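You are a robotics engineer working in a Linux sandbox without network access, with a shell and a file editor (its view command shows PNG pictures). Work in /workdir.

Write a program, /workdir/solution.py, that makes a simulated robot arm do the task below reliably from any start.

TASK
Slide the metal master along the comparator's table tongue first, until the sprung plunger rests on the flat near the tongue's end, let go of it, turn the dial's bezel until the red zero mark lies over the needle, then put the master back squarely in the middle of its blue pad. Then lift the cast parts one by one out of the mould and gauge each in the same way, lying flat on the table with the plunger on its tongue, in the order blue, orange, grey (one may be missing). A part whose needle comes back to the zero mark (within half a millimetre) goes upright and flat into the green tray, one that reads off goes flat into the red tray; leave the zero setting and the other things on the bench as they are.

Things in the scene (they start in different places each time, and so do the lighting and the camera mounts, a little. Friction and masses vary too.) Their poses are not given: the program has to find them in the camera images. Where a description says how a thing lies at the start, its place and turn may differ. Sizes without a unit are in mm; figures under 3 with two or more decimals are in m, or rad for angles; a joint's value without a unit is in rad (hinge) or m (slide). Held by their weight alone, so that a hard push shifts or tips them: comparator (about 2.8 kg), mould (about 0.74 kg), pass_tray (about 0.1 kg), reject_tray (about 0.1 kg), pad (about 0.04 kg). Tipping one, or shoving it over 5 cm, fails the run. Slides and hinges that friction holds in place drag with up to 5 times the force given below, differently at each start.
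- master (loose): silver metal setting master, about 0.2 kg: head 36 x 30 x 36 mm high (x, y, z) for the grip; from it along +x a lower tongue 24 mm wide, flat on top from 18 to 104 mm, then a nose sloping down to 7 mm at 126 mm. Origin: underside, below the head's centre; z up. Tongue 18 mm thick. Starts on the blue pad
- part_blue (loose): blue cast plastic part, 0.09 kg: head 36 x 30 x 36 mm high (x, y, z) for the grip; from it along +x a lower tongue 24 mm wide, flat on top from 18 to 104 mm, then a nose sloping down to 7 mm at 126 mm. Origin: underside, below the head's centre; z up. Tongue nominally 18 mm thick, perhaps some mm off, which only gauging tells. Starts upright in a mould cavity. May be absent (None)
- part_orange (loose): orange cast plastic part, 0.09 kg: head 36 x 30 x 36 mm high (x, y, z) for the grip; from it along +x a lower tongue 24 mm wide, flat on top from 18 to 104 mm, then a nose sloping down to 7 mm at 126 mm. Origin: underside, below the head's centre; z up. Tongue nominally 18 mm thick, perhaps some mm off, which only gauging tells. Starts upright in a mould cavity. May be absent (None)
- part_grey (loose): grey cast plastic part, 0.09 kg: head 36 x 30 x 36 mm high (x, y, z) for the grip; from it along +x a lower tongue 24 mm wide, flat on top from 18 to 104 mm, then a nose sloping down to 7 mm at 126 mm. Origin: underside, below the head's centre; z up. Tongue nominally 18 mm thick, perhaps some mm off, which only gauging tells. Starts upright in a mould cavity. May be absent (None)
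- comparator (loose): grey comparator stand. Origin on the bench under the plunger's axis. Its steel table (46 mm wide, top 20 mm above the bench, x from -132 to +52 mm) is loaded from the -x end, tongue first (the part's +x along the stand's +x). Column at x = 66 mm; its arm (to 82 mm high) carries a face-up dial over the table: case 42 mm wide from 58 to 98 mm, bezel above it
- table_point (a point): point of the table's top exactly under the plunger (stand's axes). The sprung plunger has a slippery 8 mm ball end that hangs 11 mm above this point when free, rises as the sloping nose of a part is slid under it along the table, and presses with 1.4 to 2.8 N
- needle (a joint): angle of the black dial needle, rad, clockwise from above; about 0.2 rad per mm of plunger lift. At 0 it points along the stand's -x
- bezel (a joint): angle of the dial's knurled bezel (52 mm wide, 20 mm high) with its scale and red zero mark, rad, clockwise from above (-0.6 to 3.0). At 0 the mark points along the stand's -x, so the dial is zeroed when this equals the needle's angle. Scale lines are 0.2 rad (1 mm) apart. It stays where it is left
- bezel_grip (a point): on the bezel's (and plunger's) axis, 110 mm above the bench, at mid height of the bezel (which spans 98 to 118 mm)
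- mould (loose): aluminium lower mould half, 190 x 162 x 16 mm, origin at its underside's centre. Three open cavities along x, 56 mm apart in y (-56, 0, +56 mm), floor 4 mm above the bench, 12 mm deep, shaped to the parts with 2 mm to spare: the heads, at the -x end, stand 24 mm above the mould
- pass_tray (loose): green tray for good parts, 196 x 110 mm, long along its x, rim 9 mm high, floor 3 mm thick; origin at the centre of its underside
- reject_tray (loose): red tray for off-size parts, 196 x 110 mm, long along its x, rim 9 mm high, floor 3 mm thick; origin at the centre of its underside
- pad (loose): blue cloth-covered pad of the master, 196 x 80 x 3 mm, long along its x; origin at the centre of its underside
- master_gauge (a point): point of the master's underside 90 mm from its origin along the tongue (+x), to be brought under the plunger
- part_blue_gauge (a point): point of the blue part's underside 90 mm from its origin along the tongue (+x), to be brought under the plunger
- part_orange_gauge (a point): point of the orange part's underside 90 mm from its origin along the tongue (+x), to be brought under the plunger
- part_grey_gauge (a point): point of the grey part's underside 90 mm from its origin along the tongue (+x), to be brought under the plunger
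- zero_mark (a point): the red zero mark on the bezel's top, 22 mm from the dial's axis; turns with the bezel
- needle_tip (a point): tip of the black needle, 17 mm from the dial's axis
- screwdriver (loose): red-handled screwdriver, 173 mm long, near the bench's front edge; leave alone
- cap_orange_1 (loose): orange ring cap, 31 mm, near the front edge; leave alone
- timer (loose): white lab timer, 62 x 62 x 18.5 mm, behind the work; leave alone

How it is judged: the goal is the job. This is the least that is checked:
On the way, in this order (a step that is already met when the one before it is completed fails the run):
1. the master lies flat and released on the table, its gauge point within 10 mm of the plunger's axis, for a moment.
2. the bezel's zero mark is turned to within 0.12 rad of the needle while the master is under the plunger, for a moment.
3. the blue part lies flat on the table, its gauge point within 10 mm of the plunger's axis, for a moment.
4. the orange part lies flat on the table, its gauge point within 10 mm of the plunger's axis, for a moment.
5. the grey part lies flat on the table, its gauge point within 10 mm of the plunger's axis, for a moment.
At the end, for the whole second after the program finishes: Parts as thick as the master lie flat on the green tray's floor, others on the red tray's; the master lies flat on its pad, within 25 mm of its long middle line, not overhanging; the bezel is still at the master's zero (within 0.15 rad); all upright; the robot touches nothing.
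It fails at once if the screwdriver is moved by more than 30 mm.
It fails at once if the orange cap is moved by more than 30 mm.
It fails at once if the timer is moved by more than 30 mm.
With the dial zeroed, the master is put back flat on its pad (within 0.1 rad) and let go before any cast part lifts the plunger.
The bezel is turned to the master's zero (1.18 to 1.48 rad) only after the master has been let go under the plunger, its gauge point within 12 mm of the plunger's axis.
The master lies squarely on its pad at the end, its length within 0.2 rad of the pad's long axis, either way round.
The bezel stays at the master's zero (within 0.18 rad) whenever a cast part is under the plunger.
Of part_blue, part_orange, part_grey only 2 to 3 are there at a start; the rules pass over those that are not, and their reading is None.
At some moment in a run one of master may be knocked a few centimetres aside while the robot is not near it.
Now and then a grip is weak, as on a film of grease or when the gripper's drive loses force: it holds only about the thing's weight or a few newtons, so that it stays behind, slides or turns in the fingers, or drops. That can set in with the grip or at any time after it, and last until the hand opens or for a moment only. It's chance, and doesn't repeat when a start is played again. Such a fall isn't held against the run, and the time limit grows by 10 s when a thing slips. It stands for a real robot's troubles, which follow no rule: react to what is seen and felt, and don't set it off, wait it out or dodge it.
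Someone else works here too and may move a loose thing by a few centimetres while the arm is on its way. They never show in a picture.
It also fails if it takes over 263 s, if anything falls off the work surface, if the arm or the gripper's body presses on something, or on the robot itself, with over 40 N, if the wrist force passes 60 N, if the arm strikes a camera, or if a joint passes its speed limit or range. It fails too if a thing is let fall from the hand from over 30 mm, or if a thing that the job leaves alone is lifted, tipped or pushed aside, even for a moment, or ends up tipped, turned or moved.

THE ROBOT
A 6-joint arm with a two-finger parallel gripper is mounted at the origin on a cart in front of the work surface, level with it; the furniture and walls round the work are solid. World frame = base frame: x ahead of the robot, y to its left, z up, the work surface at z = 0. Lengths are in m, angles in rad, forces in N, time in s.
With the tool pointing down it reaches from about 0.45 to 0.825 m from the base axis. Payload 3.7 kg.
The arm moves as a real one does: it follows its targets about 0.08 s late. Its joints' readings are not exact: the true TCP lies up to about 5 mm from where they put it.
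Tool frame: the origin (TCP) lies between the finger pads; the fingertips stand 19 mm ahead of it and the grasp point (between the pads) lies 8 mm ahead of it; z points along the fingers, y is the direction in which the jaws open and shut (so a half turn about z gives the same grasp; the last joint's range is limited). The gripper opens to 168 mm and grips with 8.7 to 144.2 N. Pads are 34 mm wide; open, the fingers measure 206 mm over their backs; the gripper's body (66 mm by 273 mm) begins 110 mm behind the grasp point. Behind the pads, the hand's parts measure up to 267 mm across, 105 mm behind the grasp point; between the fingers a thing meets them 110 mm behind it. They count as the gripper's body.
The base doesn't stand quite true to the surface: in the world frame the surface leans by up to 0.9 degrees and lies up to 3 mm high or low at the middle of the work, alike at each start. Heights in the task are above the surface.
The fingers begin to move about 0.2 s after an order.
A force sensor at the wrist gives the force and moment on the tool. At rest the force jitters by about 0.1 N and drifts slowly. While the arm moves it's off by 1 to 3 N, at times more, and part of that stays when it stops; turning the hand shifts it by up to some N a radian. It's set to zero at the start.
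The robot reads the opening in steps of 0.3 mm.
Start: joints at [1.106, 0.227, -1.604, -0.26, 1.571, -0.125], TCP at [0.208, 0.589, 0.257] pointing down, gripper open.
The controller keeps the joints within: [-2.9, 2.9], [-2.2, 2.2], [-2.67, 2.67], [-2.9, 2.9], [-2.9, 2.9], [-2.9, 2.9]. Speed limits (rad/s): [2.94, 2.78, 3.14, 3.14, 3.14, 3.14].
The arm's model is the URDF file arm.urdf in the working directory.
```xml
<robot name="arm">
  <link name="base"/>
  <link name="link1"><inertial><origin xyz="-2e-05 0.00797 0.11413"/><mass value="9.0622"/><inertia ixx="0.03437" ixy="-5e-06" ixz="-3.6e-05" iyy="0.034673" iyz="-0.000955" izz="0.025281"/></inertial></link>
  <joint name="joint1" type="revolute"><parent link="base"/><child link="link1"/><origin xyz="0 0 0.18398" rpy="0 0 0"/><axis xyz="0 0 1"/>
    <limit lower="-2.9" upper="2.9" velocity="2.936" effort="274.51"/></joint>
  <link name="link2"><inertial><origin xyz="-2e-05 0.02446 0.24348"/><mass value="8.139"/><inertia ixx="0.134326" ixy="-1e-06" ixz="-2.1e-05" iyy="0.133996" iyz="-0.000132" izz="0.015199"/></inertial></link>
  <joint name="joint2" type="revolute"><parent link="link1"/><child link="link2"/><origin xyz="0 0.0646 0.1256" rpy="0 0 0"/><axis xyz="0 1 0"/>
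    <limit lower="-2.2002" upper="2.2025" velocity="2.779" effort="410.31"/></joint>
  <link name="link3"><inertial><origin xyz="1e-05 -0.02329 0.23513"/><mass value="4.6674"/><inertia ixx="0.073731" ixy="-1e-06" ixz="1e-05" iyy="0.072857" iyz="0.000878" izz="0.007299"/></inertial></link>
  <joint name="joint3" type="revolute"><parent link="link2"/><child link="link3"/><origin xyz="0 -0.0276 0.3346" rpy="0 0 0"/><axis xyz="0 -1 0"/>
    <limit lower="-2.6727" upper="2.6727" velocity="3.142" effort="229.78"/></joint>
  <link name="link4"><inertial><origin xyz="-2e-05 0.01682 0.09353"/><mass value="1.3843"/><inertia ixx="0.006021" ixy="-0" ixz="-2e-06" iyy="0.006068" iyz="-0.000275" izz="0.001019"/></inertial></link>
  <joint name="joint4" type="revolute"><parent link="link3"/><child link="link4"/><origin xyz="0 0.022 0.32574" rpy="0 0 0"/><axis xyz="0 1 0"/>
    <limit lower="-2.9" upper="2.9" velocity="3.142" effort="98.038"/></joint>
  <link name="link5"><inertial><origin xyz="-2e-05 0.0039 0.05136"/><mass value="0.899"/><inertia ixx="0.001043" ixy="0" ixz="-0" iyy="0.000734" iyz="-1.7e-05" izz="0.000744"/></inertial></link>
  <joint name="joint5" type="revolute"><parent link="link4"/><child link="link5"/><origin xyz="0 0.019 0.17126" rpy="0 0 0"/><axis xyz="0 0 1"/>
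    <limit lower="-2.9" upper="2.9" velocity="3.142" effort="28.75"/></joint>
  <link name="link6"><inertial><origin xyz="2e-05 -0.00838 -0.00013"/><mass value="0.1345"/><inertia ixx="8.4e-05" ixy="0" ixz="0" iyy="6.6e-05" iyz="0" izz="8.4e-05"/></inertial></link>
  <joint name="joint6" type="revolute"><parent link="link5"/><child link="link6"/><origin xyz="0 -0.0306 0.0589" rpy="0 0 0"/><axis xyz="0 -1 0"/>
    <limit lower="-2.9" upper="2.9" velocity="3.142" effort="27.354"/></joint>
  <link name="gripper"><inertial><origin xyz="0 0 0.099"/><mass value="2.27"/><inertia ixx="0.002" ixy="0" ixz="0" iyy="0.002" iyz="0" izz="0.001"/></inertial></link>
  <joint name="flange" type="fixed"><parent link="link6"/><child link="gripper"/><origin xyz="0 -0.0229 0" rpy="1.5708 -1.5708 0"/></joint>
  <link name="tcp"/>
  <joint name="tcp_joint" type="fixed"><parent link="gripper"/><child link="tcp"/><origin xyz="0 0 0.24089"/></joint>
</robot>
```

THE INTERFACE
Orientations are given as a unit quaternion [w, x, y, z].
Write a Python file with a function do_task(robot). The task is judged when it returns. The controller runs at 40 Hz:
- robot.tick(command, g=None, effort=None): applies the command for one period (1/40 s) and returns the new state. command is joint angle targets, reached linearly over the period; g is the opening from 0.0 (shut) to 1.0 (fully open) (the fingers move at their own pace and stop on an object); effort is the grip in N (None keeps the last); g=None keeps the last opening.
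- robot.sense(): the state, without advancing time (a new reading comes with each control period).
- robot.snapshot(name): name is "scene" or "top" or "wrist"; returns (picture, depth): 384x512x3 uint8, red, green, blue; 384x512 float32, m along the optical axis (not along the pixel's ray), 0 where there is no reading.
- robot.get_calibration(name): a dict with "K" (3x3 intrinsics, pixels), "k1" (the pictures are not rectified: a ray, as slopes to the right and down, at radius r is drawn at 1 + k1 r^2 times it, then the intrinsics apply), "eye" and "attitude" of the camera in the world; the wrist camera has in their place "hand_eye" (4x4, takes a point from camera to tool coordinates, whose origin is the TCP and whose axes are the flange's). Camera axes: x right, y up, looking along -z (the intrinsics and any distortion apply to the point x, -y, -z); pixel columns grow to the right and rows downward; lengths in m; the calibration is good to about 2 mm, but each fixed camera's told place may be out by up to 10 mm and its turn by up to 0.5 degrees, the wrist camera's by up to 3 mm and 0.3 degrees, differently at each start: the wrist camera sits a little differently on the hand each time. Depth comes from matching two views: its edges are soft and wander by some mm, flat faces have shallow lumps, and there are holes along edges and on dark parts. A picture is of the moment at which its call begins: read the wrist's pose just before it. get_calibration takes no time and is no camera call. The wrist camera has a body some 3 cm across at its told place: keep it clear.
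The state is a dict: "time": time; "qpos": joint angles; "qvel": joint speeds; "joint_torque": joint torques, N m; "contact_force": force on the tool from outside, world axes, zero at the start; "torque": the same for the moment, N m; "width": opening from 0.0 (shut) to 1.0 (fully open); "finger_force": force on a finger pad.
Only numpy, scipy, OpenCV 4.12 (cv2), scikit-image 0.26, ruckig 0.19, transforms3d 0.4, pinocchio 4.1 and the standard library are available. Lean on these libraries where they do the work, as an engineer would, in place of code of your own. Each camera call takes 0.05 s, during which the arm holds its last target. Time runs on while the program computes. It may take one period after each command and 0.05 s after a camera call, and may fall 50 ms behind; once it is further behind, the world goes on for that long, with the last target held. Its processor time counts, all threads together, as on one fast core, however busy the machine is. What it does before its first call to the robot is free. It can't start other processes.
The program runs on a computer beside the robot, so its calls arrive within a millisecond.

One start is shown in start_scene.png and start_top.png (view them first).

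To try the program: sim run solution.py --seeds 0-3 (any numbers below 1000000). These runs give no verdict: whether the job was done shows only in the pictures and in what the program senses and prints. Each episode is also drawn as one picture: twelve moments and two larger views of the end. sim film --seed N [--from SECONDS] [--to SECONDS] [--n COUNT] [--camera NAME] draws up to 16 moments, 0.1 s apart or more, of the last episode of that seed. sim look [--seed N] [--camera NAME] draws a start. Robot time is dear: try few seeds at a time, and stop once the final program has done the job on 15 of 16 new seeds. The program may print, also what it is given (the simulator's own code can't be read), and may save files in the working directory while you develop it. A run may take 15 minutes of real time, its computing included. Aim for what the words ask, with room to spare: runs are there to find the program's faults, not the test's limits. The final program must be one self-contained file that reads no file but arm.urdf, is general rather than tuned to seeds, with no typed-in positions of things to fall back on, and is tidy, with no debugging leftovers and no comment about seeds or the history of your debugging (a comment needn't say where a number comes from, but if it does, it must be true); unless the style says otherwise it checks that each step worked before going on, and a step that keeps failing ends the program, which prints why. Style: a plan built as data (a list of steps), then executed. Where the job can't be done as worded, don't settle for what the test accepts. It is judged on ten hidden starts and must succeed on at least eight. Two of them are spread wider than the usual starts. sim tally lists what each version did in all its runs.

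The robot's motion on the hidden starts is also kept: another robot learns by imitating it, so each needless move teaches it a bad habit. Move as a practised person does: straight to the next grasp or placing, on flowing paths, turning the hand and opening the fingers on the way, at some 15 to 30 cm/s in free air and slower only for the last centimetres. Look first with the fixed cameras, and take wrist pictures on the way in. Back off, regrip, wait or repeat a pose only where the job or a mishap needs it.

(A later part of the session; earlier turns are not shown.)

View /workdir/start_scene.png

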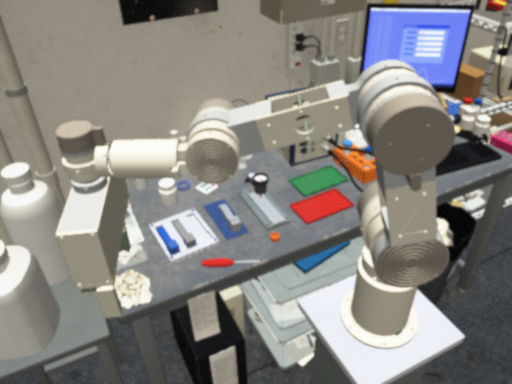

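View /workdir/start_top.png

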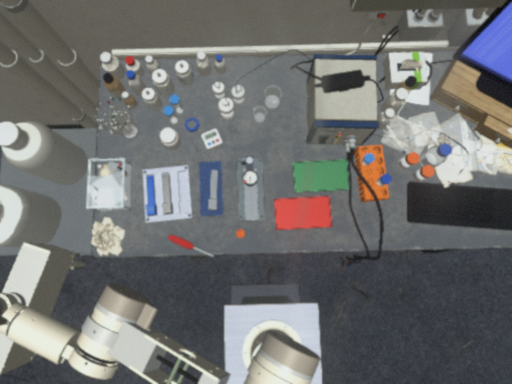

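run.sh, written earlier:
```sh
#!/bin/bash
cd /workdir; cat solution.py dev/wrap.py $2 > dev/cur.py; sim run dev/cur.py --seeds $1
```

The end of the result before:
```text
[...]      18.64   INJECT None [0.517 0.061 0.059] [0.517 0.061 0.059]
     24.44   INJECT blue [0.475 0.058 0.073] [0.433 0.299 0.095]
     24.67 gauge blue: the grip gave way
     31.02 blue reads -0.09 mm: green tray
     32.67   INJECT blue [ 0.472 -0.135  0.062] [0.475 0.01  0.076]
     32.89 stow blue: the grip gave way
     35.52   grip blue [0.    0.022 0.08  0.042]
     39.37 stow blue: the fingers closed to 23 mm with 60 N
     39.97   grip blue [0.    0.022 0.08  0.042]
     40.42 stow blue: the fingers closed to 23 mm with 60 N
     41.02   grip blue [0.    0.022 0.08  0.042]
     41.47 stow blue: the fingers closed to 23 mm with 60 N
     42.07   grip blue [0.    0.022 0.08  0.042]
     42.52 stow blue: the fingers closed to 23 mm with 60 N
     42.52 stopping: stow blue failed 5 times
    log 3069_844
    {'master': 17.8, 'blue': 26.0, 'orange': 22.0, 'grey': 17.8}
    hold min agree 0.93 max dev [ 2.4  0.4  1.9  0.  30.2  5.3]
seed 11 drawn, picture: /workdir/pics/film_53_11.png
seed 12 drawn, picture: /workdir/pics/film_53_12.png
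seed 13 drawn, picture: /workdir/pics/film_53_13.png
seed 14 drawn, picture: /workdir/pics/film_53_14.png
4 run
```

```bash
cd /workdir; cat > dev/pics.py <<'E'
from ld import *
ims=[]
for a in sys.argv[1:]:
    k,t0,t1=a.split(':');d=load(k)
    for n,s,p,poses in d['pics']:
        if n=='wrist' and float(t0)<=s['time']<=float(t1):
            im=p[0][:290,:,::-1].copy();cv2.putText(im,'%s %.2f'%(k[:4],s['time']),(5,20),0,.7,(0,255,255),2);ims.append(im)
ims=ims[:28]
while len(ims)%4:ims.append(0*ims[0])
cv2.imwrite('o.png',np.vstack([np.hstack(ims[i:i+4]) for i in range(0,len(ims),4)]))
E
python dev/pics.py 3065_836:26:31 3109_778:37:45 3109_778:83:91 3325_719:4:12 3069_844:11:13.5 3069_844:33:40
```

View /workdir/o.png

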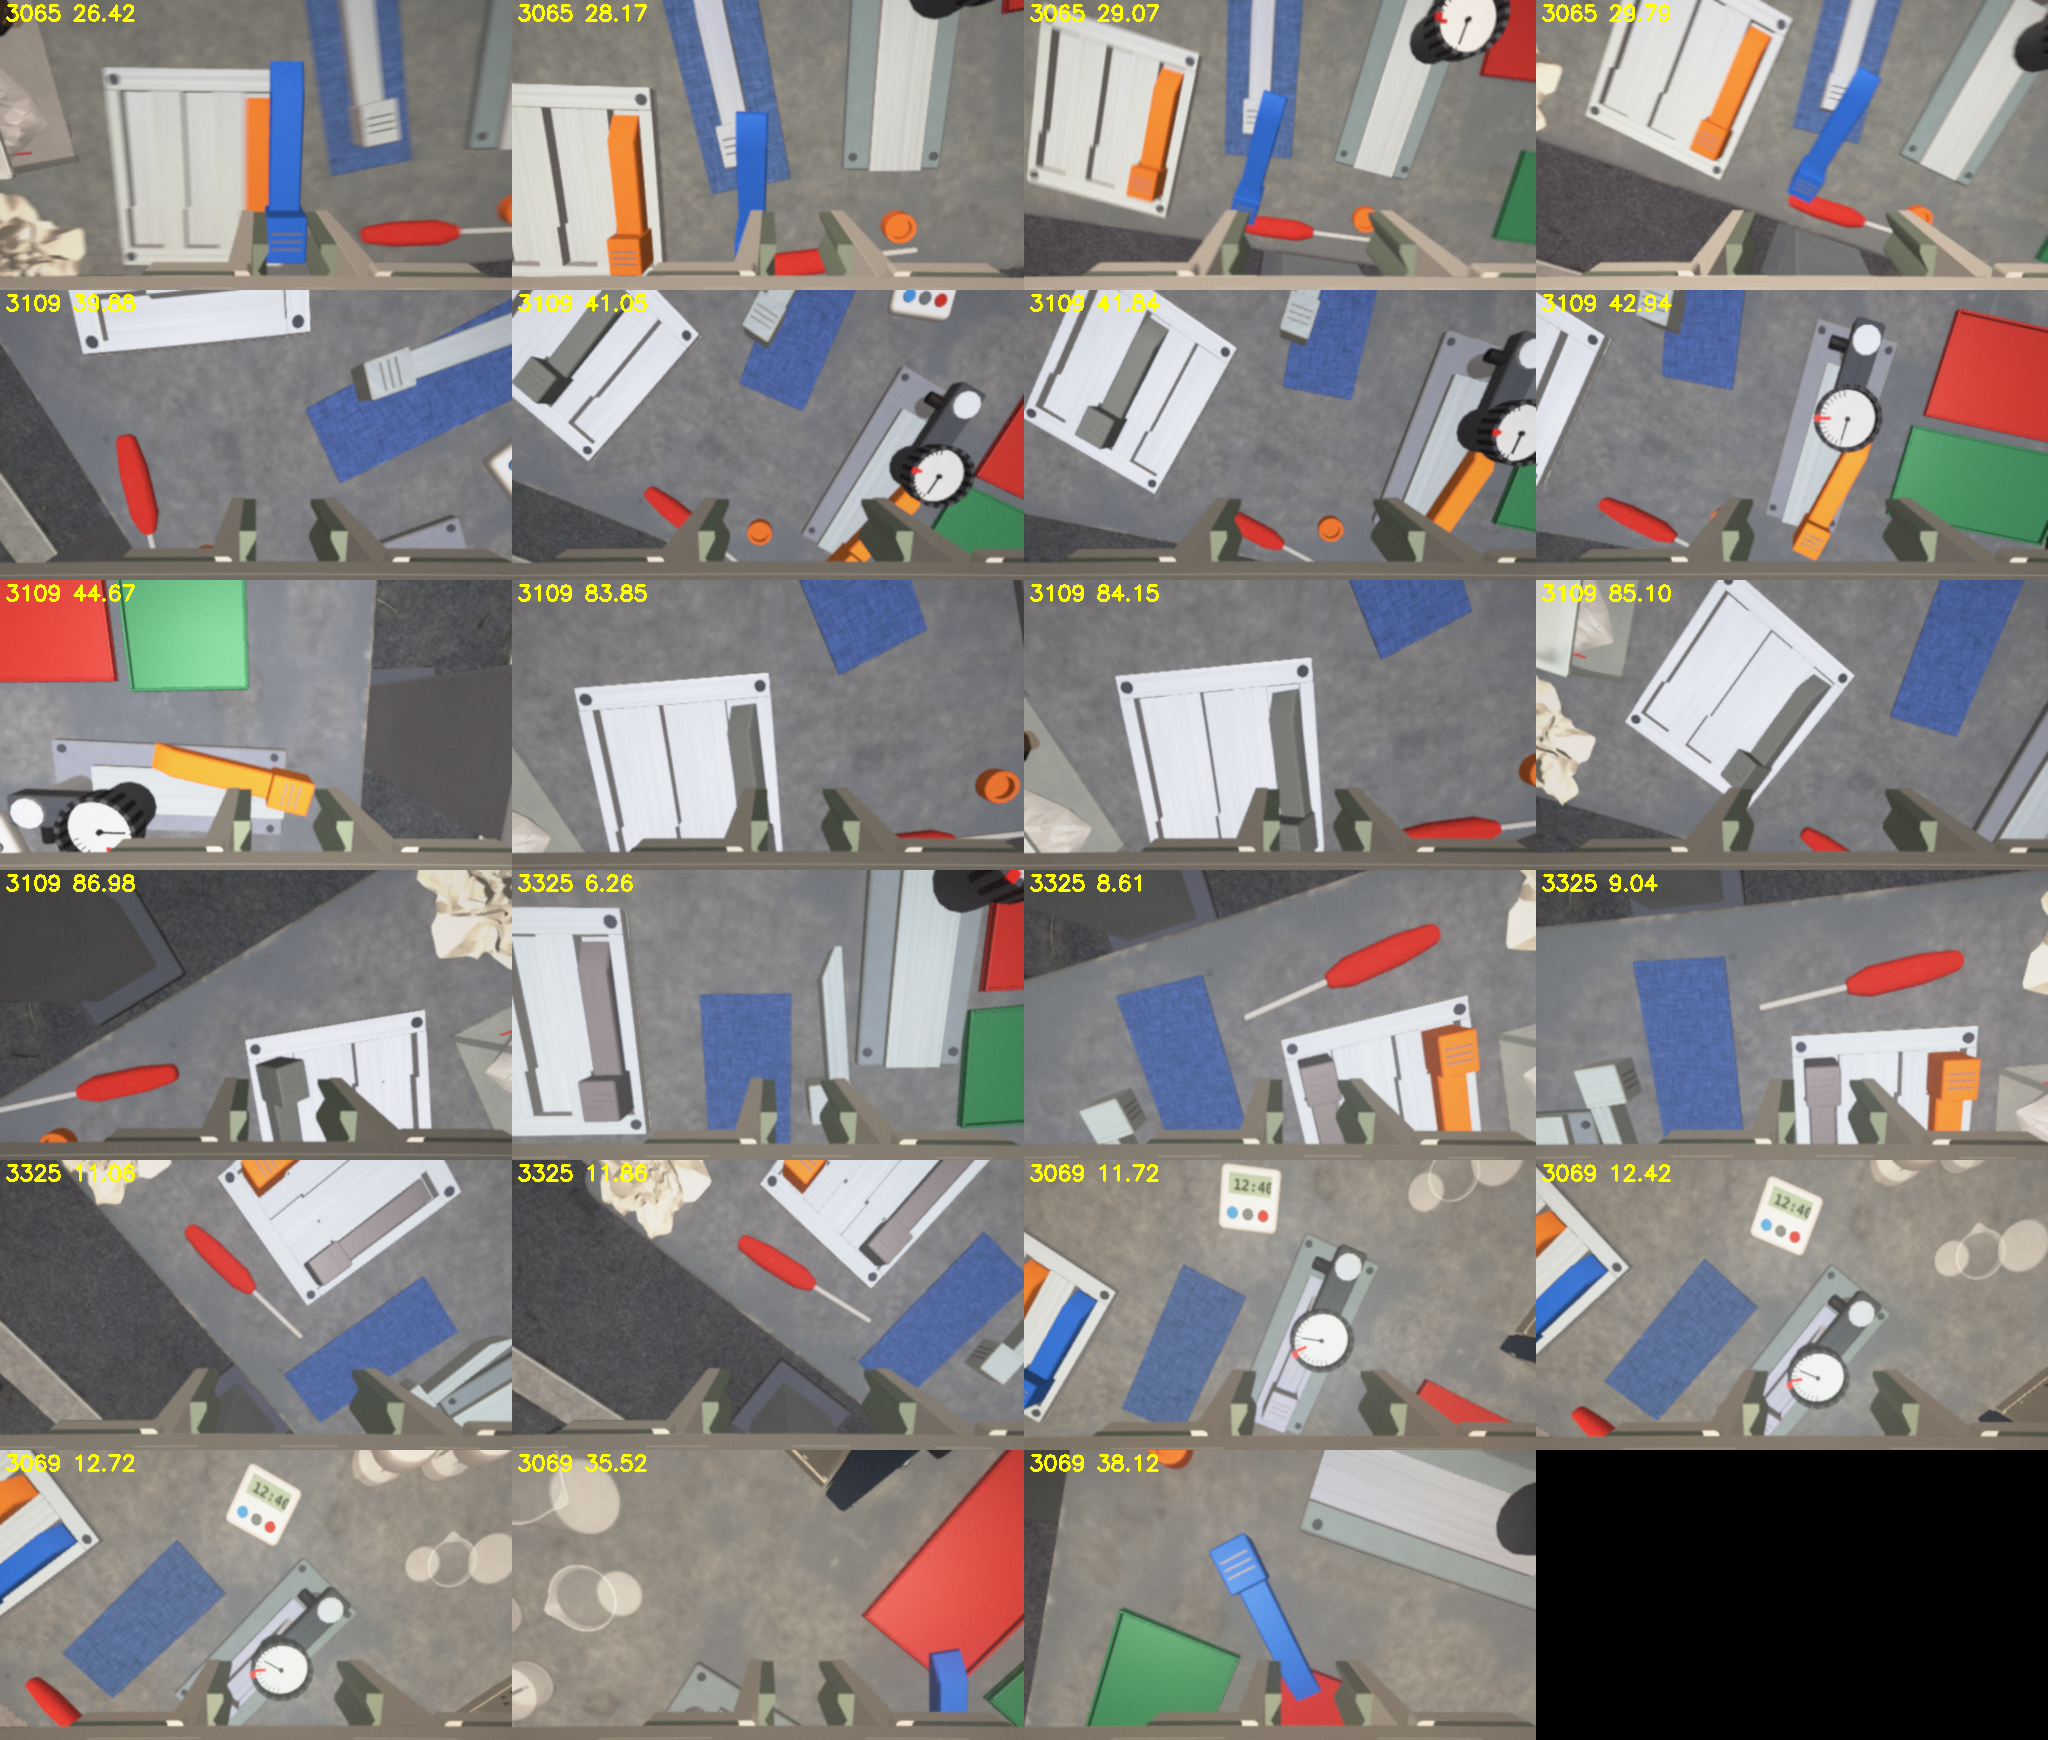

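```bash
cd /workdir; cat > dev/t.py <<'E'
from ld import *
def views(k):
    d=load(k);L=Lens(d['cal']['wrist']);W=[x for x in d['pics'] if x[0]=='wrist'][1:]
    for (n,s,p,_),nx in zip(W,W[1:]+[(0,0,0,d['poses'])]):
        h=hand_pose(s['qpos']);yield s['time'],View(*p,L,h@FLIP@d['hand_eye']).find_bench(np.eye(4),.012),nx[3],h,d
for k in ('3109_778','3069_844','3325_719'):
    r={'master':[],'grey':[]}
    for t,v,poses,h,d in views(k):
        for name in r:
            if name in poses and t<55:
                T,th,a=locate_part(v,poses[name])
                if a>.85:
                    hh,c=v.sample(T,PART_CORE);c=c[abs(hh-PART_CORE[:,2])<.004].mean(1);r[name].append(round(float(np.median(c)),2))
        if k=='3069_844' and 11<t<16:
            st=poses['comparator'];print(t,read_dial(v,st))
            xy=grid(.030,1/6000);_,c=v.sample(st,np.dstack([xy,0*xy[...,0]+.113]));cv2.imwrite('data/d%.1f.png'%t,(c*v.tint)[::-1,::-1,::-1].astype('u1'))
    print(k,r)
cv2.imwrite('o.png',np.hstack([cv2.imread(f) for f in sorted(glob.glob('data/d1*.png'))]))
d=load('3065_836');top=[x for x in d['pics'] if x[0]=='top'][0];w=d['pics'][0]
j=Job(Fake({'state':w[1],'top':top[2],'wrist':w[2],'top_cal':d['cal']['top'],'wrist_cal':d['cal']['wrist']}));j.survey(0);sc=j.scene
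sh=d['poses']['red tray']@inv(sc.poses['red tray']);sc.clutter=sc.clutter+np.r_[(d['poses']['comparator']-sc.poses['comparator'])[:3,3]];sc.poses=d['poses'];sc.bench=frame(z=.003)
print(to_vector(sc.poses['blue']));o=Obstacles(sc)
for g in [Grip(0.0, tips * MM, lean) for tips in (16, 22) for lean in (0.0, 0.18, 0.4)]:
    H=sc.as_gripped('blue')@g.hand;print(g,reachable(H),clearance(H,hand_boxes(.039),o.things),clearance(H,hand_boxes(.039),o.clutter),Obstacles(sc,'blue').room(j.on_table()@g.hand,.037),Obstacles(sc,'blue').room_for_part(j.on_table()))
E
python -W ignore dev/t.py
```

View /workdir/o.png

```text
3109_778 {'master': [1.5, 1.63, 1.63, 1.63, 1.58, 1.6, 1.64, 1.64, 1.63, 1.63, 1.58], 'grey': [1.29, 1.1, 1.08, 1.19, 1.26, 1.2, 1.26, 1.27, 1.21, 1.16, 1.07, 1.12, 1.27]}
11.7167 None
12.4167 None
12.7167 (np.float64(1.3108816512208052), np.float64(0.7124948538423632))
15.0667 (np.float64(1.324346901280608), np.float64(1.320894718876891))
3069_844 {'master': [1.33, 1.49, 1.52, 1.52, 1.51, 1.52, 1.51, 1.5, 1.51, 1.51, 1.4, 1.32, 1.49, 1.48, 1.49, 1.49, 1.42, 1.41], 'grey': [1.19, 1.06, 1.09, 1.09, 1.08, 1.08, 1.05]}
3325_719 {'master': [1.5, 1.61], 'grey': [1.09, 1.27, 1.16, 1.14, 1.23, 1.24, 1.24, 1.16, 1.31, 1.27, 1.29, 1.28, 1.28, 1.17, 1.31, 1.27, 1.29, 1.27, 1.28, 1.16, 1.3, 1.27, 1.29]}
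[ 0.399  0.206  0.009 -0.15  -0.42  -0.011]
Grip(turn=0.0, tips=0.016, lean=0.0, opening=None) False 0.0043861819957655545 -0.009187221854666016 0.04382504248749183 0.1081441374797362
Grip(turn=0.0, tips=0.016, lean=0.18, opening=None) False 0.0043861819957655545 -0.00836659610988864 0.030141494412043925 0.1081441374797362
Grip(turn=0.0, tips=0.016, lean=0.4, opening=None) True 0.0043861819957655545 -0.0072145943355727705 0.016657413974750408 0.1081441374797362
Grip(turn=0.0, tips=0.022, lean=0.0, opening=None) False 0.0043861819957655545 -0.0072145943355727705 0.04813142787234202 0.1081441374797362
Grip(turn=0.0, tips=0.022, lean=0.18, opening=None) False 0.0043861819957655545 -0.007214594335572798 0.03538790097570343 0.1081441374797362
Grip(turn=0.0, tips=0.022, lean=0.4, opening=None) True 0.0043861819957655545 -0.004026590062375331 0.022644289480555704 0.1081441374797362
```

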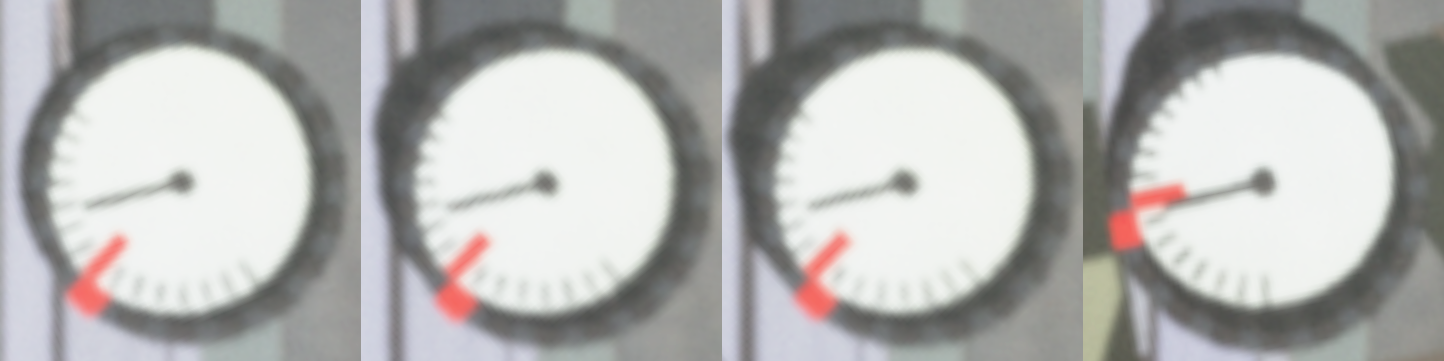

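```bash
cd /workdir; cat > dev/e.py <<'E'
from ed import Ed
with Ed() as rep:
    rep.between('# A face is told','def part_solid','''# A face is told from its surroundings by lying within `depth` of `top`, or else by its colour.
# `needed` is the share of its edge that has to be seen before a fit is believed.
Face = namedtuple("Face", "edge top depth colour needed", defaults=(None, None, 0.0))
HEAD_EDGE, TONGUE_EDGE = rectangle(-18, 18, 15), sides(20, 104, 12)


def part_faces(thickness, depth, needed=0.0):
    return [Face(HEAD_EDGE, HEAD_TOP, 3.5 * MM, needed=needed),
            Face(TONGUE_EDGE, thickness, depth, needed=0.7 * needed)]


''')
    rep('ROUGH_PART = part_faces(depth=4.5 * MM)','ROUGH_PART = part_faces(TONGUE_TOP, 4.5 * MM)')
    rep('''    return pose, kept.sum() / max(visible.sum(), len(edge) / 4)
''','''    owner = np.repeat(np.arange(len(faces)), [len(face.edge) for face in faces])[crossed][kept]
    shares = [(owner == index).sum() / (face.needed * len(face.edge)) for index, face in enumerate(faces) if face.needed]
    return pose, min([kept.sum() / max(visible.sum(), len(edge) / 4), *shares])
''')
    rep('''    pose, agreement = fit_edges(view, part_faces(thickness), pose)
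    return pose, thickness, agreement
''','''    pose, agreement = fit_edges(view, part_faces(thickness, 2.2 * MM, 0.6 if reach else 0.15), pose)
    return pose, thickness, agreement * (abs(thickness - TONGUE_TOP) < 6.5 * MM)
''')
    rep.between('def part_colour','def head_guesses','''def part_colour(view, pose):
    """The name of a part's colour, and its brightness compared with the bench."""
    heights, colours = view.sample(pose, PART_CORE)
    seen = colours[np.abs(heights - PART_CORE[:, 2]) < 8 * MM]
    name = next((name for name in ("blue", "orange") if has_colour(seen, name).sum() > 0.4 * len(seen)), "grey")
    return name, seen.sum() / max(seen.size, 1)


''')
    rep('name = part_colour(view, pose)\n','name, _ = part_colour(view, pose)\n')
    rep.between('''        colour = part_colour(view, pose)
''','''        self.poses[name], self.thickness''','''        colour, shade = part_colour(view, pose)
        if agreement < 0.65 or colour != ("grey" if name == "master" else name):
            return False
        if colour == "grey" and "grey" in self.poses:
            def unlike(part):
                moved = norm((pose - self.poses[part])[:2, 3]) / 0.04
                return moved + (abs(shade - self.shades[part]) / 0.1 if len(self.shades) == 2 else 0)

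            if min(("master", "grey"), key=unlike) != name:
                return False
            self.shades.setdefault(name, shade)
''')
    rep('''        self.survey_mould(overhead)
''','''        self.shades = {}                   # brightness of the master and of the grey part
        self.survey_mould(overhead)
''')
    rep.between('''    blob = ndimage''','''    colour, hidden = colours(polar(np.arange(7''','''    dark = white - ndimage.gaussian_filter(colour[..., 0], 4)
    if hidden.any() or dark.max() < 0.2 * white:
        return None
    hub = np.average(xy, axis=(0, 1), weights=np.maximum(dark - 0.7 * dark.max(), 0))

''')
    rep('''        arm.close(grip.span, GRIP_FORCE)
''','''        self.lost.add(name)                # until the fingers have found it
        arm.close(grip.span, GRIP_FORCE)
        self.lost.discard(name)
''')
    rep('''            self.travel(lambda: viewpoint, opening=0.1)
''','''            self.travel(lambda: viewpoint, opening=0.1)
            self.arm.run(leaving=0.1)
''')
    rep('''FINE, WARY = Pace(0.08, 0.4, 1.8), Pace(0.025, 0.2, 1.0)''','''FINE, WARY = Pace(0.08, 0.4, 1.8), Pace(0.05, 0.2, 0.8)''')
    rep('''        return self.read(self.arrive(lambda: self.over_bezel(yaw, 16 * MM), "comparator", BEZEL_OPENING))

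    def read(self, view):
        self.dial = read_dial(view, self.scene.poses["comparator"])
''','''        return self.read(self.arrive(lambda: self.over_bezel(yaw, 16 * MM), "comparator", BEZEL_OPENING))

    def read(self, view):
        """Read the dial in a picture or, failing that, in another once the hand is at rest."""
        self.dial = read_dial(view, self.scene.poses["comparator"])
        if not self.dial:
            self.arm.run()
            self.dial = read_dial(self.look(), self.scene.poses["comparator"])
''')
E
python dev/e.py; cat > dev/t.py <<'E'
from ld import *
def views(k):
    d=load(k);L=Lens(d['cal']['wrist']);W=[x for x in d['pics'] if x[0]=='wrist'][1:]
    for (n,s,p,_),nx in zip(W,W[1:]+[(0,0,0,d['poses'])]):
        h=hand_pose(s['qpos']);yield s['time'],View(*p,L,h@FLIP@d['hand_eye']).find_bench(np.eye(4),.012),nx[3],h,d
for k in ('3109_778','3069_844','3325_719','3065_836'):
    print(k)
    for t,v,poses,h,d in views(k):
        r=read_dial(v,poses['comparator'])
        good=[]
        for g in head_guesses(v):
            T,th,a=locate_part(v,g,.006,.12)
            if a>.5:good.append('%s %.0f %.0f y%.1f a%.2f t%.0f'%(part_colour(v,T)[0],T[0,3]*1e3,T[1,3]*1e3,yaw_of(T),a,th*1e3))
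        print('  %.1f'%t,'' if r is None else np.round(r,3),good)
E
python -W ignore dev/t.py | cut -c1-200
```

```text
3109_778
Traceback (most recent call last):
  File "/workdir/dev/t.py", line 9, in <module>
    r=read_dial(v,poses['comparator'])
  File "/workdir/solution.py", line 404, in read_dial
    hub = np.average(xy, axis=(0, 1), weights=np.maximum(dark - 0.7 * dark.max(), 0))
ZeroDivisionError: Weights sum to zero, can't be normalized
```

```bash
cd /workdir && wc -l solution.py && sed -n 1,520p solution.py
```

```bash
cd /workdir && sed -n 520,960p solution.py
```

```bash
cd /workdir && sed -n '960,$p' solution.py; cat dev/t.py; cat dev/ed.py; cat dev/drop.py; cat dev/wrap.py; cat dev/run.sh
```

```text
1327 solution.py
"""Zero a dial comparator on its master, then gauge the cast parts and sort them into trays.

The overhead camera gives the layout; the wrist camera finds each thing again on the way in and
checks the grip and every placing. The job is a list of steps (see make_plan). A step that goes
wrong raises Mishap, is tidied up and tried again; one that keeps failing ends the program.

Poses are 4x4 matrices in the world frame. The "hand" frame is the tool frame turned over, so that
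like every thing on the bench it has z up: origin at the TCP, x towards the wrist camera.
"""
from collections import namedtuple
from contextlib import suppress
from itertools import product

import cv2
import numpy as np
import pinocchio as pin
import ruckig
from numpy.linalg import inv, norm
from scipy import ndimage
from transforms3d.quaternions import quat2mat

cv2.setNumThreads(1)

MM = 1e-3
DT = 1 / 40
TRIES = 5

# Arm and hand
MODEL = pin.buildModelFromUrdf("arm.urdf")
DATA = MODEL.createData()
TCP = MODEL.getFrameId("tcp")
FLIP = np.diag([1.0, -1.0, -1.0, 1.0])
JOINT_RANGE = np.array([2.88, 2.18, 2.662, 2.88, 2.88, 2.88])
PLANNED_RANGE = JOINT_RANGE - (0.05, 0.05, 0.022, 0.05, 0.05, 0.05)
SHOULDER_OFFSET = 78 * MM          # of the arm's plane from the base axis
REACH = (0.40, 0.82)               # of the upright hand, just above the bench
STROKE = 168 * MM
FINGERTIP = 19 * MM
GRIP_FORCE, BEZEL_FORCE, LOOSE_FORCE = 60.0, 40.0, 12.0
BUMP_FORCE, TOUCH_FORCE, GIVE_FORCE, LANDED_FORCE = 20.0, 10.0, 3.0, 1.5

Pace = namedtuple("Pace", "speed acceleration jerk")
FREE, BRISK, SLIDE = Pace(0.26, 0.7, 3.0), Pace(0.16, 0.5, 2.5), Pace(0.12, 0.3, 1.2)
FINE, WARY = Pace(0.08, 0.4, 1.8), Pace(0.05, 0.2, 0.8)
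CREEP = 5 * MM                     # per second, when feeling for the ground
SERVO_YIELD = 0.0035               # s^2: how far the arm falls behind for its acceleration
TURN_RADIUS = 0.17                 # a turn of the hand counts as an arc of this radius

# Things
CAST_PARTS = ("blue", "orange", "grey")
PARTS = ("master",) + CAST_PARTS
HEAD_TOP, TONGUE_TOP, NOSE_X, GAUGE_X, MIDDLE_X = 36 * MM, 18 * MM, 126 * MM, 90 * MM, 54 * MM
MIDDLE = (MIDDLE_X, 0)
TABLE_TOP, NEEDLE_TOP, BEZEL_TOP = 20 * MM, 113 * MM, 118 * MM
BEZEL_WIDTH, BEZEL_OPENING, BEZEL_DEPTH = 52 * MM, 80 * MM, 15 * MM
LEAST_GAP = 12 * MM                # between a nose and the plunger's axis, to pass it sideways
FLOOR = 3 * MM                     # top of the pad and of a tray's floor
RAD_PER_MM = 0.2
TOLERANCE = 0.5 * RAD_PER_MM
HEADROOM = 12 * MM                 # kept over everything while travelling


class Mishap(Exception):
    """A step did not go as it should."""


# ------------------------------------------------------------------------------------ geometry

def frame(x=0.0, y=0.0, z=0.0, yaw=0.0, pitch=0.0, roll=0.0):
    pose = np.eye(4)
    pose[:3, :3], pose[:3, 3] = pin.rpy.rpyToMatrix(float(roll), float(pitch), float(yaw)), (x, y, z)
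    return pose


def plane_frame(slope_x, slope_y, height):
    """Frame on the plane z = slope_x x + slope_y y + height."""
    return frame(z=height, pitch=-np.arctan(slope_x), roll=np.arctan(slope_y))


def apply(pose, points):
    points = np.asarray(points)
    return (points.reshape(-1, 3) @ pose[:3, :3].T + pose[:3, 3]).reshape(points.shape)


def wrap(angle):
    return (angle + np.pi) % (2 * np.pi) - np.pi


def yaw_of(pose):
    return np.arctan2(pose[1, 0], pose[0, 0])


def close_to(a, b, distance, angle):
    between = inv(a) @ b
    return norm(between[:3, 3]) < distance and norm(pin.log3(between[:3, :3])) < angle


def arm_heading(x, y):
    return np.arctan2(y, x) - np.arcsin(SHOULDER_OFFSET / np.hypot(x, y))


def to_vector(pose):
    """The arguments of frame() for a pose, the yaw unwound as the arm's last joint needs it."""
    roll, pitch, yaw = pin.rpy.matrixToRpy(pose[:3, :3].copy())
    heading = arm_heading(*pose[:2, 3])
    return np.r_[pose[:3, 3], heading + wrap(yaw - heading), pitch, roll]


def robust_fit(design, values, bands, ridge=1e-9):
    """Linear least squares over the rows within ever narrower bands; returns fit and inliers."""
    fit = np.zeros(design.shape[1])
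    for band in bands:
        kept = np.abs(values - design @ fit) < band
        rows = design[kept]
        fit = np.linalg.solve(rows.T @ rows + np.eye(len(fit)) * ridge, rows.T @ values[kept])
    return fit, np.abs(values - design @ fit) < bands[-1]


# ------------------------------------------------------------------- shapes (arguments in mm)

def slab(x0, x1, half_width, top, step=3):
    """Points covering a level rectangle."""
    xs = np.linspace(x0, x1, 1 + int(np.ceil((x1 - x0) / step)))
    ys = np.linspace(-half_width, half_width, 1 + int(np.ceil(2 * half_width / step)))
    return np.array([(x, y, top) for x in xs for y in ys]) * MM


def sides(x0, x1, half_width):
    """Edge samples (x, y, outward normal) along both sides of a strip."""
    return np.array([(x * MM, side * half_width * MM, 0, side)
                     for x in np.arange(x0 + 3, x1 - 2, 3) for side in (-1, 1)])


def rectangle(x0, x1, half_width):
    ends = [(x * MM, y * MM, side, 0)
            for y in np.arange(3 - half_width, half_width - 2, 3) for x, side in ((x0, -1), (x1, 1))]
    return np.vstack([sides(x0, x1, half_width), ends])


def circle(radius):
    normals = np.array([(np.cos(a), np.sin(a)) for a in np.radians(np.arange(0, 360, 4))])
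    return np.hstack([normals * radius * MM, normals])


# A face is told from its surroundings by lying within `depth` of `top`, or else by its colour.
# `needed` is the share of its edge that has to be seen before a fit is believed.
Face = namedtuple("Face", "edge top depth colour needed", defaults=(None, None, 0.0))
HEAD_EDGE, TONGUE_EDGE = rectangle(-18, 18, 15), sides(20, 104, 12)


def part_faces(thickness, depth, needed=0.0):
    return [Face(HEAD_EDGE, HEAD_TOP, 3.5 * MM, needed=needed),
            Face(TONGUE_EDGE, thickness, depth, needed=0.7 * needed)]


def part_solid(thickness):
    return np.vstack([slab(-18, 18, 15, 36), slab(21, 108, 12, thickness / MM), slab(111, 126, 12, 14)])


FACES = {
    "comparator": [Face(rectangle(-132, 52, 23), TABLE_TOP, 3 * MM),
                   Face(rectangle(-132, 92, 45), 12 * MM, 3 * MM),
                   Face(circle(26), BEZEL_TOP, 3 * MM)],
    "mould": [Face(rectangle(-95, 95, 81), 16 * MM, 4 * MM)],
    "pad": [Face(rectangle(-98, 98, 40), FLOOR, colour="blue")],
    "green tray": [Face(rectangle(-98, 98, 55), 8 * MM, colour="green")],
    "red tray": [Face(rectangle(-98, 98, 55), 8 * MM, colour="red")],
}
FACES_FROM_AFAR = {
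    **FACES,
    "comparator": [Face(circle(26), 110 * MM, 8 * MM)] + FACES["comparator"][:2],
    "mould": [Face(rectangle(-95, 95, 81), 18 * MM, 8 * MM)],
}
ROUGH_PART = part_faces(TONGUE_TOP, 4.5 * MM)
HEAD_CORE = slab(-13, 13, 10, 36)
PART_CORE = np.vstack([HEAD_CORE, slab(28, 97, 7, 18)])
TRAY_SOLID = np.vstack([slab(-98, 98, 55, 3, 7),
                        np.c_[rectangle(-96, 96, 53)[:, :2], np.full(len(rectangle(-96, 96, 53)), 9 * MM)]])
DIAL_SOLID = np.array([p for p in slab(-28, 28, 28, 118) if norm(p[:2]) <= 28 * MM])
SOLIDS = {
    "comparator": np.vstack([slab(-132, 92, 45, 12, 5), slab(-132, 52, 23, 20, 4), slab(30, 80, 30, 86, 5)]),
    "mould": slab(-95, 95, 81, 16, 5),
    "pad": slab(-98, 98, 40, 3, 7),
    "green tray": TRAY_SOLID,
    "red tray": TRAY_SOLID,
}

# Boxes are (centre x, centre y, half length, half width, underside) and open upwards.
PART_BOXES = np.array([(0, 0, 18, 15, 0), (72, 0, 54, 12, 0)]) * MM


def hand_boxes(opening):
    """The two fingers, the gripper's body and the wrist camera."""
    finger = opening / MM / 2 + 9.5
    return np.array([(0, finger, 17, 9.5, -19), (0, -finger, 17, 9.5, -19),
                     (0, 0, 33, 137, 93), (81, 21, 18, 18, 183)]) * MM


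def undersides(boxes):
    return np.vstack([slab(-length, length, width, bottom, 18) + (x * MM, y * MM, 0)
                      for x, y, length, width, bottom in boxes / MM])


def clearance(pose, boxes, points):
    """Least distance from boxes at a pose to the points; negative where they overlap."""
    local = apply(inv(pose), points)
    local = local[(np.abs(local[:, :2]) < 0.16).all(axis=1) & (local[:, 2] > boxes[:, 4].min() - 0.01)]
    gaps = np.dstack([np.abs(local[:, None, :2] - boxes[:, :2]) - boxes[:, 2:4], boxes[:, 4] - local[:, 2:]])
    return (norm(np.maximum(gaps, 0), axis=2) + np.minimum(gaps.max(axis=2), 0)).min(initial=1.0)


# ---------------------------------------------------------------------------------- perception

class Lens:
    def __init__(self, calibration):
        self.K, self.k1 = calibration["K"], calibration["k1"]
        pixels = np.dstack(np.meshgrid(np.arange(512.0), np.arange(384.0))).reshape(-1, 1, 2)
        slopes = cv2.undistortPoints(pixels, self.K, np.array([self.k1, 0, 0, 0])).reshape(384, 512, 2)
        self.rays = np.dstack([slopes[..., 0], -slopes[..., 1], -np.ones((384, 512))]).astype(np.float32)

    def project(self, points):
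        slopes = points[..., :2] * (1, -1) / np.maximum(-points[..., 2:], MM)
        slopes *= 1 + self.k1 * np.minimum((slopes ** 2).sum(axis=-1, keepdims=True), 4)
        return (slopes * self.K[0, 0] + self.K[:2, 2]).astype(np.float32)


class View:
    """One picture with its depth, the camera's pose and the bench's plane as it shows there."""

    def __init__(self, picture, depth, lens, pose):
        self.picture, self.lens, self.pose = picture, lens, pose
        self.depth = np.where(depth > 0, depth, np.nan).astype(np.float32)
        self.bench, self.tint = np.eye(4), np.ones(3)
        self.grain = pose[2, 3] / lens.K[0, 0]

    def cloud(self, step=1):
        return apply(self.pose, self.lens.rays[::step, ::step] * self.depth[::step, ::step, None])

    def find_bench(self, guess, band):
        points = apply(inv(guess), self.cloud(6)).reshape(-1, 3)
        colours = self.picture[::6, ::6].reshape(-1, 3)
        plain = (np.abs(points[:, 2]) < band) & (np.ptp(colours, axis=1) < 0.3 * colours.max(axis=1))
        self.bench = guess
        if plain.sum() > 100:
            x, y, z = points[plain].T
            level = np.percentile(z, 40)
            bands = np.array([8, 6, 4, 2.5, 1.5]) * MM + self.grain / 2
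            fit, kept = robust_fit(np.c_[x - x.mean(), y - y.mean(), np.ones_like(x)], z - level, bands,
                                   (0.02, 0.02, 1e-9))
            self.bench = guess @ plane_frame(*fit[:2], level + fit[2] - fit[0] * x.mean() - fit[1] * y.mean())
            self.tint = np.median(colours[plain][kept], axis=0)
        return self

    def on_bench(self, pose):
        """The pose laid flat on the bench."""
        local = inv(self.bench) @ pose
        return self.bench @ frame(*local[:2, 3], 0, yaw_of(local))

    def sample(self, pose, points):
        """Height in the pose's frame (nan if unknown) and colour seen towards each of its points."""
        to_camera = inv(self.pose) @ pose
        local = apply(to_camera, points)
        pixels = self.lens.project(local).reshape(points.shape[0], -1, 2)
        depth = cv2.remap(self.depth, pixels, None, cv2.INTER_LINEAR, borderValue=np.nan)
        colour = cv2.remap(self.picture, pixels, None, cv2.INTER_LINEAR)
        eye = inv(to_camera)[2, 3]
        height = eye + (points[..., 2] - eye) * depth.reshape(points.shape[:-1]) / -local[..., 2]
        return height, colour.reshape(points.shape) / self.tint

    def face_mask(self, pose, face, xy):
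        """+1 where the face shows at the points xy, -1 where it does not, 0 where that is hidden."""
        depth = (face.depth or 0) + max(self.grain - 1.2 * MM, 0) * 0.7
        height, colour = self.sample(pose, np.dstack([xy, np.full(xy.shape[:-1], face.top - depth / 2)]))
        if face.colour:
            return np.where(has_colour(colour, face.colour), 1, np.where(height < face.top + 5 * MM, -1, 0))
        return np.where(np.abs(height - face.top) <= depth, 1, np.where(height < face.top, -1, 0))


def has_colour(colours, name):
    red, green, blue = np.moveaxis(colours, -1, 0)
    return {"red": (red > 1.4 * green) & (green < 1.3 * blue),
            "orange": (red > 0.9 * green) & (green > 1.3 * blue),
            "green": (green > 1.2 * red) & (green > 1.12 * blue),
            "blue": (blue > 1.45 * red) & (blue > 1.15 * green)}[name]


def grid(half, step):
    """Square grid of (x, y) about the origin, x along the rows' index."""
    ticks = np.arange(-round(half / step), round(half / step) + 1) * step
    return np.dstack(np.meshgrid(ticks, ticks, indexing="ij"))


def match_faces(view, faces, guess, reach, turn, centre=(0, 0)):
    """Best placing of the faces' outlines within a shift and a turn of the guess, to a few mm."""
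    step, centre = max(3 * MM, 1.6 * view.grain), np.array(centre)
    radius = max(norm(face.edge[:, :2] - centre, axis=1).max() for face in faces)
    half = int(radius / step) + 3
    xy = grid((half + round(reach / step)) * step, step) + centre
    masks = np.dstack([view.face_mask(guess, face, xy) for face in faces]).astype(np.float32)
    best = -np.inf, guess
    for yaw in np.linspace(-turn, turn, 1 + 2 * int(np.ceil(turn * radius / (2 * step)))):
        template = np.zeros((2 * half + 1, 2 * half + 1, len(faces)), np.float32)
        for (layer, face), sign in product(enumerate(faces), (1, -1)):
            spots = (face.edge[:, :2] - centre - sign * step * face.edge[:, 2:]) @ frame(yaw=-yaw)[:2, :2]
            template[(*(np.round(spots / step).astype(int) + half).T, layer)] += sign
        _, score, _, (column, row) = cv2.minMaxLoc(cv2.matchTemplate(masks, template, cv2.TM_CCORR))
        if score > best[0]:
            best = score, guess @ frame(*xy[row + half, column + half], 0, yaw) @ frame(*-centre)
    return best[1]


def fit_edges(view, faces, pose):
    """Refine a pose on the faces' edges. Returns it and the share of visible edge that agrees."""
    edge = np.vstack([face.edge for face in faces])
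    x, y, normal_x, normal_y = edge.T
    design = np.c_[normal_x, normal_y, x * normal_y - y * normal_x, np.ones_like(x)]
    for span in np.array([5, 2.2]) * MM + 1.3 * view.grain:
        across = np.linspace(-span, span, 15)[:, None]
        masks = np.vstack([view.face_mask(pose, face, face.edge[:, None, :2] + across * face.edge[:, None, 2:])
                           for face in faces])
        visible = masks.all(axis=1)
        crossed = visible & (masks[:, 0] > 0) & (masks[:, -1] < 0)
        bands = np.array([span, 2.5 * MM + view.grain, 0.8 * MM + view.grain])
        fit, kept = robust_fit(design[crossed], masks[crossed].mean(axis=1) * span, bands, (0.2, 0.2, 1e-4, 5))
        pose = pose @ frame(fit[0], fit[1], 0, fit[2])
    owner = np.repeat(np.arange(len(faces)), [len(face.edge) for face in faces])[crossed][kept]
    shares = [(owner == index).sum() / (face.needed * len(face.edge)) for index, face in enumerate(faces) if face.needed]
    return pose, min([kept.sum() / max(visible.sum(), len(edge) / 4), *shares])


def locate_fixture(view, faces, guess, reach, turn):
    return fit_edges(view, faces, match_faces(view, faces, view.on_bench(guess), reach, turn))


def fit_part_height(view, pose):
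    """Refine a part's height and tilt on its two top faces. Returns the pose and tongue thickness."""
    x, y, z = PART_CORE.T
    rise = view.sample(pose, PART_CORE)[0] - z
    design = np.c_[x, y, np.ones_like(x), z < HEAD_TOP][np.abs(rise) < 14 * MM]
    rise = rise[np.abs(rise) < 14 * MM]
    fit, kept = robust_fit(design, rise, np.array([14, 5, 2.5, 1.5]) * MM + view.grain / 2, (1e-4, 1e-4, 1e-3, 0.5))
    design, rise = design[kept], rise[kept]
    # A tilt that explains no more than the lumps in the depth is not believed.
    slopes = design[:, :2] - design[:, 2:] @ np.linalg.lstsq(design[:, 2:], design[:, :2])[0]
    tilted = norm(slopes * fit[:2], axis=0) > 0.35 * view.grain * np.sqrt(len(rise))
    fit, _ = robust_fit(design * np.r_[tilted, 1, 1], rise, [1.0], (1e-6, 1e-6, 1e-3, 0.5))
    return pose @ plane_frame(*fit[:3]), TONGUE_TOP + np.clip(fit[3], -8 * MM, 8 * MM)


def locate_part(view, guess, reach=0.0, turn=0.0):
    """Returns a part's pose, its tongue's thickness and how well the picture agrees."""
    pose = match_faces(view, ROUGH_PART, guess, reach, turn, MIDDLE) if reach else guess
    pose, thickness = fit_part_height(view, pose)
    pose, agreement = fit_edges(view, part_faces(thickness, 2.2 * MM, 0.6 if reach else 0.15), pose)
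    return pose, thickness, agreement * (abs(thickness - TONGUE_TOP) < 6.5 * MM)


def part_colour(view, pose):
    """The name of a part's colour, and its brightness compared with the bench."""
    heights, colours = view.sample(pose, PART_CORE)
    seen = colours[np.abs(heights - PART_CORE[:, 2]) < 8 * MM]
    name = next((name for name in ("blue", "orange") if has_colour(seen, name).sum() > 0.4 * len(seen)), "grey")
    return name, seen.sum() / max(seen.size, 1)


def head_guesses(view):
    """Part poses suggested by every smooth raised patch of the size of a head's top."""
    points = apply(inv(view.bench), view.cloud())
    height = cv2.medianBlur(np.nan_to_num(points[..., 2], nan=-1).astype(np.float32), 3)
    smooth = cv2.morphologyEx(height, cv2.MORPH_GRADIENT, np.ones((3, 3))) < 3 * MM
    labels, _ = ndimage.label(smooth & (height > 24 * MM) & (height < 0.1) & np.isfinite(view.depth))
    areas = np.bincount(labels.ravel(), np.nan_to_num(view.depth.ravel() / view.lens.K[0, 0]) ** 2) / MM ** 2
    for label in np.flatnonzero((areas > 400) & (areas < 1400)):
        patch = points[labels == label]
        plane = plane_frame(*np.linalg.lstsq(np.c_[patch[:, :2], np.ones(len(patch))], patch[:, 2])[0])
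        centre, _, angle = cv2.minAreaRect(apply(inv(plane), patch)[:, :2].astype(np.float32))
        for quarter in range(4):
            yield view.bench @ plane @ frame(*centre, -HEAD_TOP, np.radians(angle + 90 * quarter))


def read_dial(view, stand):
    """Angles of the needle and of the zero mark, clockwise from the stand's -x; None if hidden."""
    def colours(xy, z):
        height, colour = view.sample(stand, np.dstack([xy, np.full(xy.shape[:-1], z)]))
        return colour, height > BEZEL_TOP + 6 * MM

    def polar(radii):
        return hub + radii[:, None, None] * MM * np.c_[-np.cos(angles), np.sin(angles)]

    def peak(samples, least):
        profile = samples.mean(axis=0)
        weights = np.maximum(profile - profile.max() / 2, 0)
        if profile.max() < least or np.ptp(angles[weights > 0]) > 0.4:
            return None
        return np.average(angles, weights=weights)

    angles = np.radians(np.arange(-135, 225, 0.5))
    xy = grid(6 * MM, 0.25 * MM)
    colour, hidden = colours(xy, NEEDLE_TOP)
    white = np.median(colour[..., 0])
    dark = white - ndimage.gaussian_filter(colour[..., 0], 4)
    if hidden.any() or dark.max() < 0.2 * white:
        return None
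    hub = np.average(xy, axis=(0, 1), weights=np.maximum(dark - 0.7 * dark.max(), 0))

    colour, hidden = colours(polar(np.arange(7, 15.5, 0.5)), NEEDLE_TOP)
    needle = peak(np.where(hidden, 0, white - colour[..., 0]), 0.08 * white)
    colour, hidden = colours(polar(np.arange(23, 26, 0.5)), BEZEL_TOP)
    mark = peak(np.where(hidden, 0, colour[..., 0] - colour[..., 1]), 0.25 * white)
    return None if needle is None or mark is None else (needle, mark)


def measure_camera_shift(view, opening):
    """Correction of the wrist camera's place, from where it sees the fingers (in tool axes)."""
    x, y, z = view.cloud().reshape(-1, 3).T / MM
    front, inner, top = [], [], []
    for side in (1, -1):
        out = side * y - opening / MM / 2
        front.append(np.median(x[(out > 11) & (out < 17) & (z > -40) & (z < 5) & (x > 10) & (x < 24)]))
        inner.append(np.median(y[(out > 3) & (out < 15) & (z > -72) & (z < -55) & (x > 3) & (x < 12)]))
        top.append(np.median(z[(out > 1) & (out < 9) & (z > -55) & (z < -40) & (x > 5) & (x < 13)]))
    shift = np.array([16.7, 0, -47]) - np.mean([front, inner, top], axis=1)
    return frame(*np.clip(np.nan_to_num(shift), -5, 5) * MM)


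# --------------------------------------------------------------------------------------- scene

class Scene:
    """Where everything is: the things of the job by their poses, the rest as points."""

    def __init__(self, overhead):
        """Survey a picture whose world is laid on the bench's plane."""
        self.bench, self.eye = np.eye(4), overhead.pose
        self.registered = False
        self.poses = {name: self.survey_fixture(overhead, name) for name in FACES}
        self.thickness = dict.fromkeys(PARTS, TONGUE_TOP)
        self.holders = {}                  # what each part lies in or on, and moves with
        self.sighted = set()               # things that the wrist camera has seen
        self.shades = {}                   # brightness of the master and of the grey part
        self.survey_mould(overhead)
        self.survey_master(overhead)

        points = overhead.cloud().reshape(-1, 3)
        points = points[self.in_reach(points, 0.2) & (points[:, 2] > -0.02) & (points[:, 2] < 0.23)]
        self.front_edge = np.percentile(points[np.abs(points[:, 1]) < 0.2, 0], 0.5)
        points = points[points[:, 2] > 9 * MM]
        for name, solid in SOLIDS.items():
            local = apply(inv(self.poses[name]), points)
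            top = 18 * MM if "tray" in name else np.inf
            outside = (local < solid.min(axis=0) - 12 * MM) | (local > np.r_[solid.max(axis=0)[:2] + 12 * MM, top])
            points = points[outside.any(axis=1)]
        self.clutter = points

    @staticmethod
    def in_reach(points, beyond=0.0):
        x, y = points[..., 0], points[..., 1]
        return (x > 0.3) & (np.hypot(x, y) < REACH[1] + beyond)

    def survey_fixture(self, view, name):
        """Try the places where most of a fixture's most telling face shows."""
        faces = FACES_FROM_AFAR[name]
        face, step = faces[0], 6 * MM
        xy = grid(0.66, step)[55:-55] + (0.6, 0)
        shows = view.face_mask(view.bench, face, xy) > 0
        if face.colour:
            shows &= view.sample(view.bench, np.dstack([xy, np.zeros(xy.shape[:-1])]))[0] < 12 * MM
        radius = norm(face.edge[:, :2], axis=1).max()
        share = -ndimage.gaussian_laplace(shows.astype(np.float32), radius / step / 1.8) * self.in_reach(xy)
        reach, turn = (12 * MM, np.pi) if name == "comparator" else (60 * MM, np.pi / 2)
        found = []
        while len(found) < 8 and not any(agreement > 0.8 for _, agreement in found):
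            spot = xy[np.unravel_index(share.argmax(), share.shape)]
            share[norm(xy - spot, axis=2) < min(radius, 50 * MM)] = 0
            found.append(locate_fixture(view, faces, frame(*spot), reach, turn))
        pose, agreement = max(found, key=lambda candidate: candidate[1])
        if agreement < 0.5:
            raise Mishap(f"the overhead camera does not show the {name}")
        return pose

    def survey_mould(self, view):
        """Find which cavities are filled, and with what."""
        for yaw, y in product((0, np.pi), (-56 * MM, 0, 56 * MM)):
            pose = self.poses["mould"] @ frame(yaw=yaw) @ frame(-MIDDLE_X, y, 4 * MM)
            if np.nanmedian(view.sample(pose, HEAD_CORE)[0]) > HEAD_TOP - 9 * MM:
                name, _ = part_colour(view, pose)
                self.poses[name], self.holders[name] = pose, "mould"
        if len(self.holders) < 2:
            raise Mishap("the overhead camera does not show the parts in the mould")

    def survey_master(self, view):
        """Find the master on or beside its pad, either way round."""
        faces = [Face(rectangle(-18, 116, 13), 27 * MM, 15 * MM)]
        guess = view.on_bench(self.poses["pad"]) @ frame(-MIDDLE_X, 0, FLOOR)
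        axis = fit_edges(view, faces, match_faces(view, faces, guess, 70 * MM, 1.0, MIDDLE))[0]
        along = np.arange(-100, 200) * MM
        strip = np.array([[(x, y * MM, 25 * MM) for y in (-6, 0, 6)] for x in along])
        heights = np.nan_to_num(np.median(view.sample(axis, strip)[0], axis=1), nan=TONGUE_TOP)

        def misfit(origin, sense):
            outline = np.interp(sense * (along - origin) / MM, (-21, -15, 15, 21, 104, 126, 129), (0, 36, 36, 18, 18, 7, 0))
            return np.abs(heights - outline * MM).sum()

        origin, sense = min(product(along[::2], (1, -1)), key=lambda option: misfit(*option))
        self.poses["master"] = axis @ frame(origin, yaw=np.arccos(sense))

    def register(self, view):
        """Bring the survey into line with the wrist camera, by the bench and the pad."""
        pose, agreement = locate_fixture(view, FACES["pad"], self.poses["pad"], 36 * MM, 0.1)
        if agreement > 0.6:
            shift = (inv(view.bench) @ pose - self.poses["pad"])[:2, 3]
            change = view.bench @ frame(*np.clip(shift, -20 * MM, 20 * MM))
            self.poses = {name: change @ pose for name, pose in self.poses.items()}
            self.clutter, self.eye = apply(change, self.clutter), change @ self.eye
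            self.bench, self.registered = view.bench, True

    def track(self, view, name, reach=60 * MM):
        """Update a thing's pose from a picture; False if it is not to be seen near where it was."""
        if name in PARTS:
            if name in self.holders:
                self.track(view, self.holders[name])
```

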